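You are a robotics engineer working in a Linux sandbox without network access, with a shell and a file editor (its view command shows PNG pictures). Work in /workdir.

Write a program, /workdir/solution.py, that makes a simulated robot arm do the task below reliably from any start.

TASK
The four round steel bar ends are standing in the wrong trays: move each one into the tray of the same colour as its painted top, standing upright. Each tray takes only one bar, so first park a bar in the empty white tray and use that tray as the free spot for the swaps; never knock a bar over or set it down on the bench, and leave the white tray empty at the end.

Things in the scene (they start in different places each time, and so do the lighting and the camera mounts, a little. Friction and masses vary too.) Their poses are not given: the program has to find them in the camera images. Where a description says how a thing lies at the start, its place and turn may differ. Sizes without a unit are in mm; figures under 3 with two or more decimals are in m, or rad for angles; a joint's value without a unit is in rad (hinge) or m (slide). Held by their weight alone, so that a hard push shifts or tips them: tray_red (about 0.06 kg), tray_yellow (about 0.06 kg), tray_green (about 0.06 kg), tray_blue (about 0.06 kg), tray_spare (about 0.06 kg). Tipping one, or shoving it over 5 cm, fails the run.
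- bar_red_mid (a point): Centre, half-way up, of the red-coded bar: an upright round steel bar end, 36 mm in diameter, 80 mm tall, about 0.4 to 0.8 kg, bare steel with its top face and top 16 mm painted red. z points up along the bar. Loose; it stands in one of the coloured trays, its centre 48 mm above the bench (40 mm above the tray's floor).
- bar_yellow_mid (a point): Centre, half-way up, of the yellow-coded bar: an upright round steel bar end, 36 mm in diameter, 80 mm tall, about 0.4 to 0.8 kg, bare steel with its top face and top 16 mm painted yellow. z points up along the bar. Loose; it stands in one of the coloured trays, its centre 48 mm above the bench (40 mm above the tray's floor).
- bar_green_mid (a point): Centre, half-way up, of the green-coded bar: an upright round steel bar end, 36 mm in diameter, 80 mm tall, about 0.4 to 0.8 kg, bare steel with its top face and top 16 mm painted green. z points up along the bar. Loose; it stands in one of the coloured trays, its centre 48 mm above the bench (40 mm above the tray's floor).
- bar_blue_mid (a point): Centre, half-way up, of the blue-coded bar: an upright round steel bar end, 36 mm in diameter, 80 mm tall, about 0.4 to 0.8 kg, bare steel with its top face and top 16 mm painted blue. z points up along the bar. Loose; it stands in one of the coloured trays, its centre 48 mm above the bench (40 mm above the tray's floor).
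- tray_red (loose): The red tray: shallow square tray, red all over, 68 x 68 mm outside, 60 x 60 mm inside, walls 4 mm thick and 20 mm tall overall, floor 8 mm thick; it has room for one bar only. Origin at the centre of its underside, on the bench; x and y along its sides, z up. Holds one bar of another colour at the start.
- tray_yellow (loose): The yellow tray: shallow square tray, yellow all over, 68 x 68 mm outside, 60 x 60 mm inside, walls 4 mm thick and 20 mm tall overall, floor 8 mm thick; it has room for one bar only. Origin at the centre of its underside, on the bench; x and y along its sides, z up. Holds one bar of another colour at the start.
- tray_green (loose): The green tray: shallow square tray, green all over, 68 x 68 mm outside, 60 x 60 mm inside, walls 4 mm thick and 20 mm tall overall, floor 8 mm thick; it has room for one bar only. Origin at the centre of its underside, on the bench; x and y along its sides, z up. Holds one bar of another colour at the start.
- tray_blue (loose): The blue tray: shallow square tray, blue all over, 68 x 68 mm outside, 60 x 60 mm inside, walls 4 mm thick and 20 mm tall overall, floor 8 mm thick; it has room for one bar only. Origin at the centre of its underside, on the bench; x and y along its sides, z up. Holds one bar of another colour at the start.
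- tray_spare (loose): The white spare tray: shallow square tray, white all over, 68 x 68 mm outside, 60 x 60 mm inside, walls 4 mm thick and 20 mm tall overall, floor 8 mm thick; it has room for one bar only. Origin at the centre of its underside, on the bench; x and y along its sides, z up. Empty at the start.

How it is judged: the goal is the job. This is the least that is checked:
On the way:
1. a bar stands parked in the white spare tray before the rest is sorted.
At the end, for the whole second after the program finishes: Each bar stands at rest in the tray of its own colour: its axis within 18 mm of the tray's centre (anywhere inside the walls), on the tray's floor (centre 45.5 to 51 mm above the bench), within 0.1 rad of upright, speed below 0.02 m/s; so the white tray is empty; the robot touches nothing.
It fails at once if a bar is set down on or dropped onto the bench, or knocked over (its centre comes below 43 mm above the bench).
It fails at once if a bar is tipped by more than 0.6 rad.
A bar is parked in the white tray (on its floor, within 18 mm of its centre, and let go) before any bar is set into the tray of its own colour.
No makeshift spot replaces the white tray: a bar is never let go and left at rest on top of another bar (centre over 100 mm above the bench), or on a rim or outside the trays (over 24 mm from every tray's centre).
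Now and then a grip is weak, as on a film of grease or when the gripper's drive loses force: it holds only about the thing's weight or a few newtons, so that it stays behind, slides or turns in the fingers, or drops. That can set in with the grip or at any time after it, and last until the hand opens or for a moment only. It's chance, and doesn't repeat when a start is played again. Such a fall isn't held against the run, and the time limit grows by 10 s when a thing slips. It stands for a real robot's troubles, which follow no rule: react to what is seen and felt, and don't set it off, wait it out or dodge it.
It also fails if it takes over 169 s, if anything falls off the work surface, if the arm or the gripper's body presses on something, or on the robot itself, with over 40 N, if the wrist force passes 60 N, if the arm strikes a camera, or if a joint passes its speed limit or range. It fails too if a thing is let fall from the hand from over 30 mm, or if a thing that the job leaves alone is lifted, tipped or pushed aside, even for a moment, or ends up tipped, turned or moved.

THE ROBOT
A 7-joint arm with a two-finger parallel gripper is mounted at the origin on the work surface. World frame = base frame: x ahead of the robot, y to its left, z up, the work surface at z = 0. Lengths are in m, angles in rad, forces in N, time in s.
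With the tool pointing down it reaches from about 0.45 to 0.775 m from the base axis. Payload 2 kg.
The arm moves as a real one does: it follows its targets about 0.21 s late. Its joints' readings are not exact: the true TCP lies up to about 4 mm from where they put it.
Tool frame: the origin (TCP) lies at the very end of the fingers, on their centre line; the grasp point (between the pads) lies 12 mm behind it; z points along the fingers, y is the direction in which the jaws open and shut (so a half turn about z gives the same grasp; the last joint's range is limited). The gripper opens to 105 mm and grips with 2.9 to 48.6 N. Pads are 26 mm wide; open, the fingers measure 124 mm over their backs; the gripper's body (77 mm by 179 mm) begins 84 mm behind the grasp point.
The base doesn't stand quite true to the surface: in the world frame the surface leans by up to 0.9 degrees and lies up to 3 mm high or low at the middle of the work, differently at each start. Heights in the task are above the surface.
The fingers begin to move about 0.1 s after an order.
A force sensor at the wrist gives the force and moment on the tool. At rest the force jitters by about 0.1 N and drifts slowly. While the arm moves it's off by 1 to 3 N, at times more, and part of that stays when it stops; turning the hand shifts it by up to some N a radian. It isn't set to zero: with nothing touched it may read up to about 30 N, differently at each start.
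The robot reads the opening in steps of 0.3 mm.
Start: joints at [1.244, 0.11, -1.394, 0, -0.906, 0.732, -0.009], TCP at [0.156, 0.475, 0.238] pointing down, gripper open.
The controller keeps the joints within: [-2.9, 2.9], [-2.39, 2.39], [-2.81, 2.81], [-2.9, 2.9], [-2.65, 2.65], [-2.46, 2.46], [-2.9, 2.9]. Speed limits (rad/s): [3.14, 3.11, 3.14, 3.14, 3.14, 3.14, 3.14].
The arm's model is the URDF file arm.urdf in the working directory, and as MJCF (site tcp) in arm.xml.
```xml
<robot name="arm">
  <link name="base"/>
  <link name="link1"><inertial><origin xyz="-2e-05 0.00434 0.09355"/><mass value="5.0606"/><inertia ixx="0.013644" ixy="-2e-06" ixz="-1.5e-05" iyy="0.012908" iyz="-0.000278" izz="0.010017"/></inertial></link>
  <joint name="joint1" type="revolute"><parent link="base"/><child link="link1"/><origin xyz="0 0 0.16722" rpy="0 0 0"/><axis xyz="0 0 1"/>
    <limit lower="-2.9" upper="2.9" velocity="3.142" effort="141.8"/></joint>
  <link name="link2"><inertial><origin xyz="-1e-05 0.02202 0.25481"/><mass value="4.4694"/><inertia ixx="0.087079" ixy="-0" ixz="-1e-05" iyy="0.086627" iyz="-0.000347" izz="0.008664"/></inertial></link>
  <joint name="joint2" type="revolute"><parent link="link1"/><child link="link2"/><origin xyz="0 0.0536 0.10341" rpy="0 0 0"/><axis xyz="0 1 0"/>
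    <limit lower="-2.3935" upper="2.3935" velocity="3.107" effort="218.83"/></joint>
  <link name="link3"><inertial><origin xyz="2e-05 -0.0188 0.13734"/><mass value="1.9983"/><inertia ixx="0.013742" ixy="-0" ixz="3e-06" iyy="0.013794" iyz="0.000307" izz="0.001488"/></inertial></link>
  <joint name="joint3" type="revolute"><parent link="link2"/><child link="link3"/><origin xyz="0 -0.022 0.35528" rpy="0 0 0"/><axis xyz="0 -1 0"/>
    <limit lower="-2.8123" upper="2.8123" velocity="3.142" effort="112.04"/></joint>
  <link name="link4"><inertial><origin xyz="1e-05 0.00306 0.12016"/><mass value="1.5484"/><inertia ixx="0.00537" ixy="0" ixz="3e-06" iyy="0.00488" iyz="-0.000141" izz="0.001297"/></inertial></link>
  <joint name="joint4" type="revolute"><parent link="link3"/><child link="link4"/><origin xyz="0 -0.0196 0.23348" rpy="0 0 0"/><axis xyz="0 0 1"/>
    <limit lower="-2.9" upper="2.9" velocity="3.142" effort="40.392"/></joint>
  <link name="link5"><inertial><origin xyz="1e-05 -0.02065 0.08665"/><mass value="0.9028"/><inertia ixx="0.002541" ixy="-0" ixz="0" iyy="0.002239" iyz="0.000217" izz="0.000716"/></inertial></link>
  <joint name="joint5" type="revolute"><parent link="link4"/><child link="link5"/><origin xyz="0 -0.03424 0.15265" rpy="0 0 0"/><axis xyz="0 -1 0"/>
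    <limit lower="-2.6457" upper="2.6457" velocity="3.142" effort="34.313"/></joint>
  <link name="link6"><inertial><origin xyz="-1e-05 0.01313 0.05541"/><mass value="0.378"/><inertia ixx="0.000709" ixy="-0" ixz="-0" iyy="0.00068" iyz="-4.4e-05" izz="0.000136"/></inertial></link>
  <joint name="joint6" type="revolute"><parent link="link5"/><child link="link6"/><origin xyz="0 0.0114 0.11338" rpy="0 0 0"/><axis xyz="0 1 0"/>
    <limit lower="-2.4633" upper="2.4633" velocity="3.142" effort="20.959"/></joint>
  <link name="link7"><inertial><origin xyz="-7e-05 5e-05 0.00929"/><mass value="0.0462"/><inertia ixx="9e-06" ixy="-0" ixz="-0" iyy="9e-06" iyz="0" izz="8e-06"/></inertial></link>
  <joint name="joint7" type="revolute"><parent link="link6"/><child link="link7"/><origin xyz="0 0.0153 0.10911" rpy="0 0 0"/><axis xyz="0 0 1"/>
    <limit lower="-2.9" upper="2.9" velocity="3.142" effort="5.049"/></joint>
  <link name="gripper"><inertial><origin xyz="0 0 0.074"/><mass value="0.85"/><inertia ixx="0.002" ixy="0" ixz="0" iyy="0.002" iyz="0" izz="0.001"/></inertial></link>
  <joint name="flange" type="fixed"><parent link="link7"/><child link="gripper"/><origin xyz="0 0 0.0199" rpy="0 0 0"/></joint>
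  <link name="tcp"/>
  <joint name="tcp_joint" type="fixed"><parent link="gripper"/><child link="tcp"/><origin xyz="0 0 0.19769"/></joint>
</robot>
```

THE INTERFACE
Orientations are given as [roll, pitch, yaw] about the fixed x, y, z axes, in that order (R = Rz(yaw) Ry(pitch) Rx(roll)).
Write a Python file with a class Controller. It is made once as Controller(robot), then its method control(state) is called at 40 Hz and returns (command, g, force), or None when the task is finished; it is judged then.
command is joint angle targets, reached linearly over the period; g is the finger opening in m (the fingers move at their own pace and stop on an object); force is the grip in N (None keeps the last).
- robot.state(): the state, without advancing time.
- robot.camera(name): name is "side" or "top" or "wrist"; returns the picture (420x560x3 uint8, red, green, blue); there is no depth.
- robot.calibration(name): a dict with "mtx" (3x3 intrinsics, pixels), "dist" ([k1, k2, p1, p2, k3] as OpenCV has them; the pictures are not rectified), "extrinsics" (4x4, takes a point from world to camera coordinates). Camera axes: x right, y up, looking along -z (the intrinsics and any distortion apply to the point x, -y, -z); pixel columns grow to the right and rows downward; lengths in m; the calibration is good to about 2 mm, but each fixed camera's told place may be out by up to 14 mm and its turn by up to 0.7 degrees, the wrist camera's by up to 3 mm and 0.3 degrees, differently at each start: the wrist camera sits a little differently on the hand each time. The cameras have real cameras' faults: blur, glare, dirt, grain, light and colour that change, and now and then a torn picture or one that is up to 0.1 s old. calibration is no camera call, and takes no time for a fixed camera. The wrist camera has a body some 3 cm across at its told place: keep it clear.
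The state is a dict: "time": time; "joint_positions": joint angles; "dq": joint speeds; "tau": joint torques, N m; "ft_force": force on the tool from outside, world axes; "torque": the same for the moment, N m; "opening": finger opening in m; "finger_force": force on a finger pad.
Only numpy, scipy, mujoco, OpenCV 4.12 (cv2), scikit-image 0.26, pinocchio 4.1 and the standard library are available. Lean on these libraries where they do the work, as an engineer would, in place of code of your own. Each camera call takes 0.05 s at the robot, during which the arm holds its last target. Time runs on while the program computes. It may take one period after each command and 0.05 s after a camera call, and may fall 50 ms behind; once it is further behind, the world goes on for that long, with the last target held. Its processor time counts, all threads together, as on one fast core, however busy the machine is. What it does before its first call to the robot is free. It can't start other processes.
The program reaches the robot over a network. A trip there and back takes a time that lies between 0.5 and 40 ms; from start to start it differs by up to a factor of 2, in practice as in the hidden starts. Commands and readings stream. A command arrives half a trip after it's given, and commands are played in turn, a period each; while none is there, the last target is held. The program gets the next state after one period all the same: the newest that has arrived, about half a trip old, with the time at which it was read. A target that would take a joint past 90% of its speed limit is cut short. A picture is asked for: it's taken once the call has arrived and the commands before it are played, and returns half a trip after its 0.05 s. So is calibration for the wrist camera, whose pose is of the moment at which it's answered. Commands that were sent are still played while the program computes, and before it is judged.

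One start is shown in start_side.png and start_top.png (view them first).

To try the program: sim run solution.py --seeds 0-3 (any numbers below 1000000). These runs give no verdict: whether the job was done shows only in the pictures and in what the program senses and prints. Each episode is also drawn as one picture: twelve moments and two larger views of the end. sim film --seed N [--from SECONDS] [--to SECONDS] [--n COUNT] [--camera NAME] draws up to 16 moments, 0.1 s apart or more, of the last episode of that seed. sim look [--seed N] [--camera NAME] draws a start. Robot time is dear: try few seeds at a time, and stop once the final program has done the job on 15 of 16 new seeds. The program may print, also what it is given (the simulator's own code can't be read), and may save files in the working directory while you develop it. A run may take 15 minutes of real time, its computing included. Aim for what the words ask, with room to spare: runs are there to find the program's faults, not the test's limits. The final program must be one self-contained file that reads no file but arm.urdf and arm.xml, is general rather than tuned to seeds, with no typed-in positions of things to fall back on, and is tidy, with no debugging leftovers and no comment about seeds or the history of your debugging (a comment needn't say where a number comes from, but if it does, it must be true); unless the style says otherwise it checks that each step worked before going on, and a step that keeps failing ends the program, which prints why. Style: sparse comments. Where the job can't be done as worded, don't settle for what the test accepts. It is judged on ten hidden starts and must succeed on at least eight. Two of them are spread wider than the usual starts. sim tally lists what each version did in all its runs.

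View /workdir/start_side.png

View /workdir/start_top.png

```bash
cd /workdir; ls -la; cat arm.xml; sim --help; nproc
```

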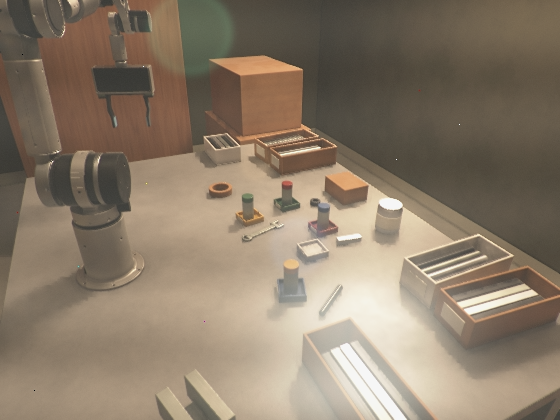

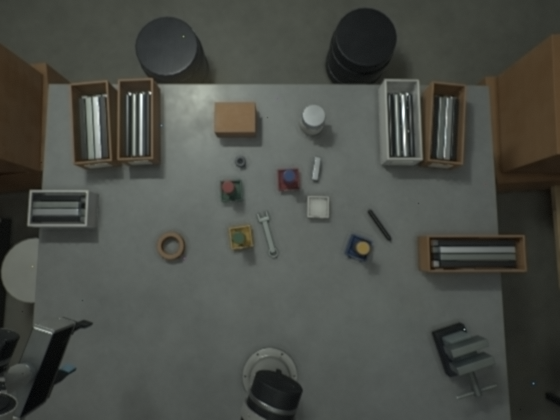

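```text
total 512
drwxr-xr-x  3 agent agent   4096 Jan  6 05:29 .
drwxr-xr-x 23 root  root    4096 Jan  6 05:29 ..
-rw-r--r--  1 agent agent   3462 Jan  1  1970 arm.urdf
-rw-r--r--  1 agent agent   2399 Jan  1  1970 arm.xml
drwxr-xr-x  2 agent agent   4096 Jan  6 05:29 pics
-rw-r--r--  1 agent agent 280543 Jan  1  1970 start_side.png
-rw-r--r--  1 agent agent 217755 Jan  1  1970 start_top.png
<mujoco model="arm">
  <compiler angle="radian" eulerseq="XYZ"/>
  <worldbody>
    <body name="link1" pos="0 0 0.16722" euler="0 0 0">
      <joint name="joint1" axis="0 0 1" range="-2.9 2.9" armature="4.06"/>
      <inertial pos="-2e-05 0.00434 0.09355" mass="5.0606" fullinertia="0.013644 0.012908 0.010017 -2e-06 -1.5e-05 -0.000278"/>
      <body name="link2" pos="0 0.0536 0.10341" euler="0 0 0">
        <joint name="joint2" axis="0 1 0" range="-2.3935 2.3935" armature="6.89"/>
        <inertial pos="-1e-05 0.02202 0.25481" mass="4.4694" fullinertia="0.087079 0.086627 0.008664 -0 -1e-05 -0.000347"/>
        <body name="link3" pos="0 -0.022 0.35528" euler="0 0 0">
          <joint name="joint3" axis="0 -1 0" range="-2.8123 2.8123" armature="2.38"/>
          <inertial pos="2e-05 -0.0188 0.13734" mass="1.9983" fullinertia="0.013742 0.013794 0.001488 -0 3e-06 0.000307"/>
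          <body name="link4" pos="0 -0.0196 0.23348" euler="0 0 0">
            <joint name="joint4" axis="0 0 1" range="-2.9 2.9" armature="0.351"/>
            <inertial pos="1e-05 0.00306 0.12016" mass="1.5484" fullinertia="0.00537 0.00488 0.001297 0 3e-06 -0.000141"/>
            <body name="link5" pos="0 -0.03424 0.15265" euler="0 0 0">
              <joint name="joint5" axis="0 -1 0" range="-2.6457 2.6457" armature="0.252"/>
              <inertial pos="1e-05 -0.02065 0.08665" mass="0.9028" fullinertia="0.002541 0.002239 0.000716 -0 0 0.000217"/>
              <body name="link6" pos="0 0.0114 0.11338" euler="0 0 0">
                <joint name="joint6" axis="0 1 0" range="-2.4633 2.4633" armature="0.122"/>
                <inertial pos="-1e-05 0.01313 0.05541" mass="0.378" fullinertia="0.000709 0.00068 0.000136 -0 -0 -4.4e-05"/>
                <body name="link7" pos="0 0.0153 0.10911" euler="0 0 0">
                  <joint name="joint7" axis="0 0 1" range="-2.9 2.9" armature="0.00959"/>
                  <inertial pos="-7e-05 5e-05 0.00929" mass="0.0462" fullinertia="9e-06 9e-06 8e-06 -0 -0 0"/>
                  <body name="gripper" pos="0 0 0.0199" euler="0 0 0">
                    <inertial pos="0 0 0.074" mass="0.85" diaginertia="0.002 0.002 0.001"/>
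                    <site name="tcp" pos="0 0 0.19769"/>
                  </body>
                </body>
              </body>
            </body>
          </body>
        </body>
      </body>
    </body>
  </worldbody>
</mujoco>usage: sim [-h] {run,look,film,tally} ...

positional arguments:
  {run,look,film,tally}

options:
  -h, --help            show this help message and exit
4
```

```bash
cd /workdir; sim run --help; sim look --help; sim film --help; ls pics; for s in 1 2 3; do sim look --seed $s --camera top; done; sim look --seed 1 --camera wrist; ls pics
```

```text
usage: sim run [-h] [--seeds SEEDS] [--film] program

positional arguments:
  program

options:
  -h, --help     show this help message and exit
  --seeds SEEDS
  --film
usage: sim look [-h] [--seed SEED] [--camera CAMERA]

options:
  -h, --help       show this help message and exit
  --seed SEED
  --camera CAMERA
usage: sim film [-h] [--seed SEED] [--from START] [--to STOP] [--n N]
                [--camera CAMERA]

options:
  -h, --help       show this help message and exit
  --seed SEED
  --from START
  --to STOP
  --n N
  --camera CAMERA
picture: /workdir/pics/look_1.png
picture: /workdir/pics/look_2.png
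picture: /workdir/pics/look_3.png
picture: /workdir/pics/look_4.png
look_1.png
look_2.png
look_3.png
look_4.png
```

View /workdir/pics/look_1.png

View /workdir/pics/look_2.png

View /workdir/pics/look_3.png

View /workdir/pics/look_4.png

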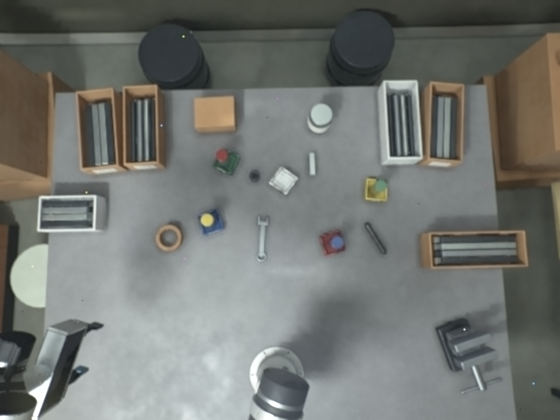

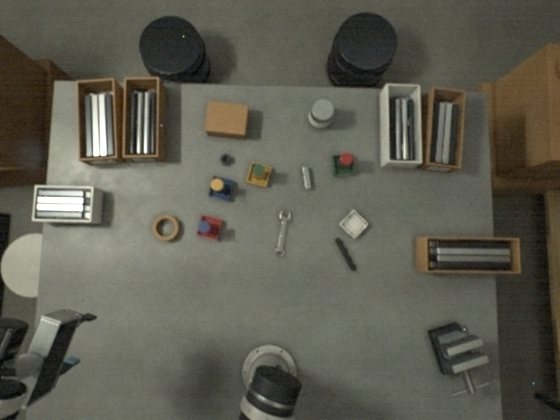

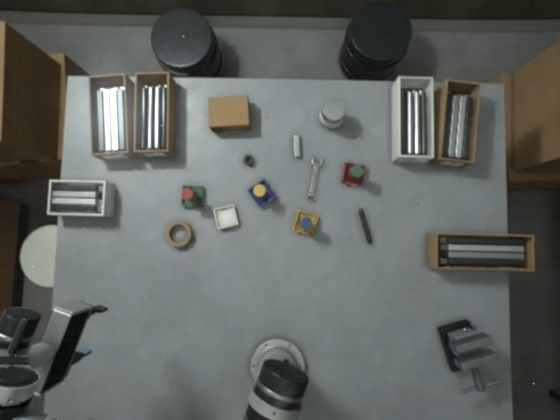

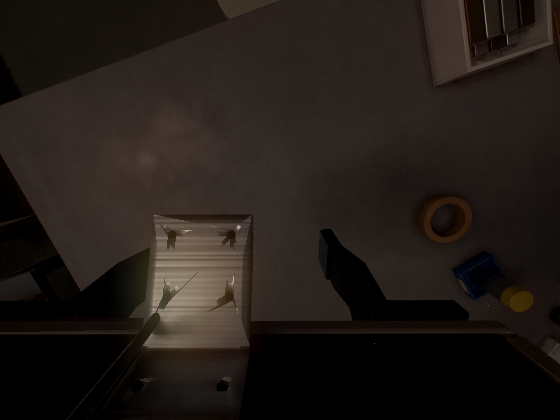

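```bash
cd /workdir; mkdir -p dev; cat > dev/p0.py <<'E'
import numpy as np, mujoco, cv2
np.set_printoptions(precision=4,suppress=True)
class Controller:
    def __init__(s,robot):
        m=mujoco.MjModel.from_xml_path('arm.xml'); d=mujoco.MjData(m)
        st=robot.state(); print(st)
        d.qpos[:]=st['joint_positions']; mujoco.mj_kinematics(m,d)
        T=np.eye(4); T[:3,:3]=d.site_xmat[0].reshape(3,3); T[:3,3]=d.site_xpos[0]; print(T)
        for c in ['side','top','wrist']:
            k=robot.calibration(c); print(c,k); print(np.linalg.inv(k['extrinsics']))
        print(np.linalg.inv(T)@np.linalg.inv(k['extrinsics']))
        cv2.imwrite('dev/w0.png',robot.camera('wrist')[...,::-1])
    def control(s,st): return None
E
sim run dev/p0.py --seeds 0,2
```

```text
seed 0: ran (1.36 s)
  peaks (forces smoothed over 0.04 s; joint_speed as a share of its limit): {'wrist_N': 0.01, 'joint_speed': 0.0}
  printed:
    {'time': 0.0, 'joint_positions': array([ 1.2441,  0.1107, -1.3946,  0.0001, -0.9061,  0.7317, -0.0089]), 'dq': array([-0.0025, -0.0011, -0.0018, -0.0002,  0.0005,  0.004 ,  0.0005]), 'tau': array([ -0.0449, -30.9063,  17.6182,  -0.5511,   1.4571,  -0.0053,
             0.0052]), 'ft_force': array([  7.7841,  15.2624, -25.5837]), 'torque': array([ 0.6515, -0.0629,  0.1573]), 'finger_force': 0.0, 'opening': 0.105144}
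    [[-0.3125 -0.9499 -0.0005  0.1561]
     [-0.9499  0.3125 -0.0013  0.4747]
     [ 0.0014  0.0001 -1.      0.2379]
     [ 0.      0.      0.      1.    ]]
    side {'mtx': array([[404.2675,   0.    , 282.6967],
           [  0.    , 404.39  , 211.3608],
           [  0.    ,   0.    ,   1.    ]]), 'dist': array([ 0.0059, -0.0444, -0.0001, -0.0001,  0.03  ]), 'extrinsics': array([[ 0.906 , -0.4233, -0.0024, -0.4779],
           [ 0.206 ,  0.4358,  0.8762, -0.1458],
           [-0.3698, -0.7943,  0.482 , -1.0896],
           [ 0.    ,  0.    ,  0.    ,  1.    ]])}
    [[ 0.906   0.206  -0.3698  0.0601]
     [-0.4233  0.4358 -0.7943 -1.0042]
     [-0.0024  0.8762  0.482   0.6517]
     [ 0.      0.      0.      1.    ]]
    top {'mtx': array([[370.37,   0.  , 279.5 ],
           [  0.  , 370.37, 209.5 ],
           [  0.  ,   0.  ,   1.  ]]), 'dist': array([-0.05,  0.06,  0.  ,  0.  ,  0.  ]), 'extrinsics': array([[-0.013 , -0.9999, -0.0069, -0.0187],
           [ 0.9953, -0.0136,  0.0956, -0.5252],
           [-0.0957, -0.0056,  0.9954, -1.1561],
           [ 0.    ,  0.    ,  0.    ,  1.    ]])}
    [[-0.013   0.9953 -0.0957  0.4118]
     [-0.9999 -0.0136 -0.0056 -0.0323]
     [-0.0069  0.0956  0.9954  1.2008]
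     [ 0.      0.      0.      1.    ]]
    wrist {'mtx': array([[234.9492,   0.    , 279.5   ],
           [  0.    , 234.9492, 209.5   ],
           [  0.    ,   0.    ,   1.    ]]), 'dist': array([0., 0., 0., 0., 0.]), 'extrinsics': array([[ 0.9501, -0.3121, -0.0005, -0.0191],
           [ 0.3027,  0.9219, -0.2419, -0.4542],
           [ 0.0759,  0.2297,  0.9703, -0.5416],
           [ 0.    ,  0.    ,  0.    ,  1.    ]])}
    [[ 0.9501  0.3027  0.0759  0.1968]
     [-0.3121  0.9219  0.2297  0.5372]
     [-0.0005 -0.2419  0.9703  0.4156]
     [ 0.      0.      0.      1.    ]]
    [[-0.0004 -0.9706 -0.2405 -0.0718]
     [-1.      0.0005 -0.0003 -0.0191]
     [ 0.0004  0.2405 -0.9706 -0.1779]
     [ 0.      0.      0.      1.    ]]
seed 2: ran (1.36 s)
  peaks (forces smoothed over 0.04 s; joint_speed as a share of its limit): {'wrist_N': 0.02, 'joint_speed': 0.0}
  printed:
    {'time': 0.0, 'joint_positions': array([ 1.2441,  0.1107, -1.3946,  0.0001, -0.9061,  0.7317, -0.0089]), 'dq': array([ 0.0014,  0.0008,  0.0021, -0.0018,  0.0004,  0.0006,  0.0004]), 'tau': array([  0.0103, -21.4406,  17.605 ,  -0.5437,   1.4485,   0.0006,
            -0.0009]), 'ft_force': array([ -0.5793,  -5.6393, -21.8981]), 'torque': array([-0.0866, -0.3039,  0.0783]), 'finger_force': 0.0, 'opening': 0.105144}
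    [[-0.3125 -0.9499 -0.0005  0.1561]
     [-0.9499  0.3125 -0.0014  0.4747]
     [ 0.0015  0.0001 -1.      0.2379]
     [ 0.      0.      0.      1.    ]]
    side {'mtx': array([[404.2675,   0.    , 282.6967],
           [  0.    , 404.39  , 211.3608],
           [  0.    ,   0.    ,   1.    ]]), 'dist': array([ 0.0059, -0.0444, -0.0001, -0.0001,  0.03  ]), 'extrinsics': array([[ 0.8966, -0.4427,  0.0104, -0.4937],
           [ 0.2141,  0.4539,  0.8649, -0.1583],
           [-0.3876, -0.7733,  0.5018, -1.0829],
           [ 0.    ,  0.    ,  0.    ,  1.    ]])}
    [[ 0.8966  0.2141 -0.3876  0.0568]
     [-0.4427  0.4539 -0.7733 -0.9841]
     [ 0.0104  0.8649  0.5018  0.6854]
     [ 0.      0.      0.      1.    ]]
    top {'mtx': array([[370.37,   0.  , 279.5 ],
           [  0.  , 370.37, 209.5 ],
           [  0.  ,   0.  ,   1.  ]]), 'dist': array([-0.05,  0.06,  0.  ,  0.  ,  0.  ]), 'extrinsics': array([[ 0.0108, -0.9998,  0.0139, -0.0305],
           [ 0.9942,  0.0122,  0.1066, -0.5268],
           [-0.1067,  0.0127,  0.9942, -1.1789],
           [ 0.    ,  0.    ,  0.    ,  1.    ]])}
    [[ 0.0108  0.9942 -0.1067  0.3982]
     [-0.9998  0.0122  0.0127 -0.0092]
     [ 0.0139  0.1066  0.9942  1.2287]
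     [ 0.      0.      0.      1.    ]]
    wrist {'mtx': array([[234.9492,   0.    , 279.5   ],
           [  0.    , 234.9492, 209.5   ],
           [  0.    ,   0.    ,   1.    ]]), 'dist': array([0., 0., 0., 0., 0.]), 'extrinsics': array([[ 0.95  , -0.3121, -0.0005, -0.0191],
           [ 0.3027,  0.9219, -0.2419, -0.4542],
           [ 0.0759,  0.2297,  0.9703, -0.5416],
           [ 0.    ,  0.    ,  0.    ,  1.    ]])}
    [[ 0.95    0.3027  0.0759  0.1968]
     [-0.3121  0.9219  0.2297  0.5372]
     [-0.0005 -0.2419  0.9703  0.4156]
     [ 0.      0.      0.      1.    ]]
    [[-0.0004 -0.9707 -0.2405 -0.0718]
     [-1.      0.0005 -0.0003 -0.0191]
     [ 0.0004  0.2405 -0.9707 -0.1779]
     [ 0.      0.      0.      1.    ]]
2 run
```

```bash
cd /workdir; cat > dev/p1.py <<'E'
import numpy as np, mujoco, cv2, pickle, time, os
from scipy.spatial.transform import Rotation as Rot
np.set_printoptions(precision=4,suppress=True)
Q0=np.array([0, 0.11, -1.394, 0, -0.906, 0.732, 0])
class Controller:
    def __init__(s,robot):
        s.r=robot
        s.m=mujoco.MjModel.from_xml_path('arm.xml'); s.d=mujoco.MjData(s.m)
        s.st=robot.state(); s.q=s.st['joint_positions'].copy(); s.g=s.run(); s.shots=[]; s.log=[]
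    def fk(s,q):
        s.d.qpos[:]=q; mujoco.mj_kinematics(s.m,s.d); mujoco.mj_comPos(s.m,s.d)
        return s.d.site_xpos[0].copy(), s.d.site_xmat[0].reshape(3,3).copy()
    def ik(s,p,R,q):
        q=q.copy(); J=np.zeros((6,7))
        for i in range(50):
            pp,RR=s.fk(q); e=np.r_[p-pp,Rot.from_matrix(R@RR.T).as_rotvec()]
            mujoco.mj_jacSite(s.m,s.d,J[:3],J[3:],0)
            Ji=J.T@np.linalg.inv(J@J.T+1e-5*np.eye(6))
            dq=Ji@e; q+=dq*min(1,.3/max(abs(dq).max(),1e-9))
        return q
    def move(s,q,T):
        q0=s.q.copy(); n=int(T*40)
        for i in range(1,n+1):
            u=i/n; s.q=q0+(q-q0)*(10*u**3-15*u**4+6*u**5); yield
        for i in range(16): yield
    def shot(s,c):
        im=s.r.camera(c); s.shots.append((c,im,s.r.calibration(c),s.r.state()))
    def run(s):
        for c in ['top','top','top','side']: s.shot(c); yield
        for az,r,z,T in [(0.45,.52,.25,1.6),(0,.52,.25,1.2),(-.45,.52,.25,1.2),(-.3,.5,.15,1.2),(0,.5,.15,1),(.3,.5,.15,1)]:
            R=Rot.from_euler('xyz',[np.pi,0,az+np.pi]).as_matrix()
            q=s.ik(np.array([r*np.cos(az),r*np.sin(az),z]),R,s.q); print(q)
            yield from s.move(q,T)
            s.shot('wrist'); yield
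            s.shot('wrist'); yield
        n=len([f for f in os.listdir('dev') if f.startswith('sv')])
        pickle.dump((s.shots,s.log),open(f'dev/sv{n}.pkl','wb'))
    def control(s,st):
        s.st=st; s.log.append((st,s.q.copy()))
        try: next(s.g)
        except StopIteration: return None
        return s.q,0.105,None
E
sim run dev/p1.py --seeds 0-3; cat > dev/show.py <<'E'
import pickle,sys,cv2,numpy as np
sh,_=pickle.load(open(sys.argv[1],'rb'))
w=[s[1] for s in sh if s[0]=='wrist'][::2]
cv2.imwrite(sys.argv[2],np.vstack([np.hstack(w[:3]),np.hstack(w[3:6])])[...,::-1])
E
for i in 0 1 2 3; do python3 dev/show.py dev/sv$i.pkl dev/v$i.png; done
```

```text
seed 0: ran (12.19 s)
  peaks (forces smoothed over 0.04 s; joint_speed as a share of its limit): {'wrist_N': 0.78, 'joint_speed': 0.29}
  printed:
    [ 0.4414  0.1605 -1.3148  0.     -0.8973  0.769  -0.0086]
    [-0.0086  0.1606 -1.3145  0.     -0.898   0.7685 -0.0086]
    [-0.4586  0.1608 -1.3142  0.     -0.8987  0.7679 -0.0086]
    [-0.3089  0.1536 -1.5487  0.     -0.852   0.5873 -0.0089]
    [-0.0089  0.1537 -1.5486  0.     -0.8522  0.5871 -0.0089]
    [ 0.2911  0.1537 -1.5486  0.     -0.8523  0.587  -0.0089]
seed 1: ran (12.17 s)
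  peaks (forces smoothed over 0.04 s; joint_speed as a share of its limit): {'wrist_N': 0.79, 'joint_speed': 0.29}
  printed:
    [ 0.4414  0.1604 -1.3148  0.     -0.8973  0.7691 -0.0086]
    [-0.0086  0.1606 -1.3145  0.     -0.898   0.7685 -0.0086]
    [-0.4586  0.1608 -1.3142  0.     -0.8987  0.7679 -0.0086]
    [-0.3089  0.1536 -1.5487  0.     -0.852   0.5873 -0.0089]
    [-0.0089  0.1537 -1.5487  0.     -0.8522  0.5871 -0.0089]
    [ 0.2911  0.1537 -1.5486  0.     -0.8523  0.587  -0.0089]
seed 2: ran (12.21 s)
  peaks (forces smoothed over 0.04 s; joint_speed as a share of its limit): {'wrist_N': 0.79, 'joint_speed': 0.29}
  printed:
    [ 0.4414  0.1605 -1.3148  0.     -0.8973  0.7691 -0.0086]
    [-0.0086  0.1606 -1.3145  0.     -0.898   0.7685 -0.0086]
    [-0.4586  0.1608 -1.3142  0.     -0.8987  0.7679 -0.0086]
    [-0.3089  0.1536 -1.5487  0.     -0.852   0.5873 -0.0089]
    [-0.0089  0.1537 -1.5486  0.     -0.8522  0.5871 -0.0089]
    [ 0.2911  0.1537 -1.5486  0.     -0.8523  0.587  -0.0089]
seed 3: ran (12.17 s)
  peaks (forces smoothed over 0.04 s; joint_speed as a share of its limit): {'wrist_N': 0.79, 'joint_speed': 0.29}
  printed:
    [ 0.4414  0.1604 -1.3148  0.     -0.8973  0.7691 -0.0086]
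    [-0.0086  0.1606 -1.3145  0.     -0.898   0.7685 -0.0086]
    [-0.4586  0.1608 -1.3142  0.     -0.8987  0.7679 -0.0086]
    [-0.3089  0.1536 -1.5487  0.     -0.852   0.5873 -0.0089]
    [-0.0089  0.1536 -1.5487  0.     -0.8522  0.5871 -0.0089]
    [ 0.2911  0.1537 -1.5486  0.     -0.8523  0.587  -0.0089]
seed 0 drawn, picture: /workdir/pics/film_6_0.png
seed 1 drawn, picture: /workdir/pics/film_6_1.png
seed 2 drawn, picture: /workdir/pics/film_6_2.png
seed 3 drawn, picture: /workdir/pics/film_6_3.png
4 run
```

View /workdir/dev/v0.png

View /workdir/dev/v1.png

View /workdir/dev/v2.png

View /workdir/dev/v3.png

View /workdir/pics/film_6_0.png

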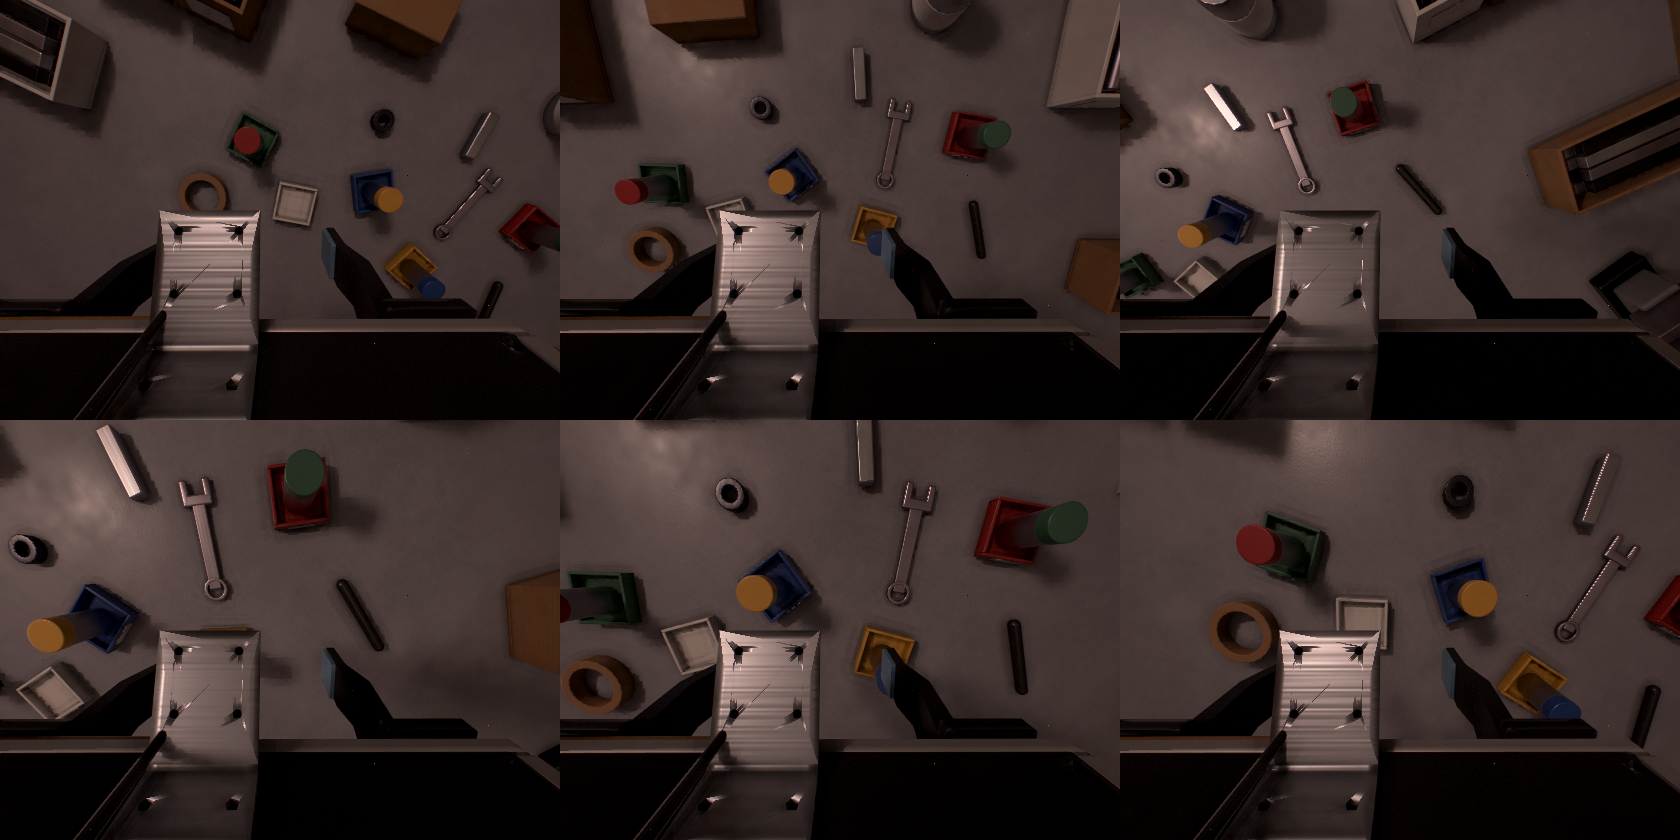

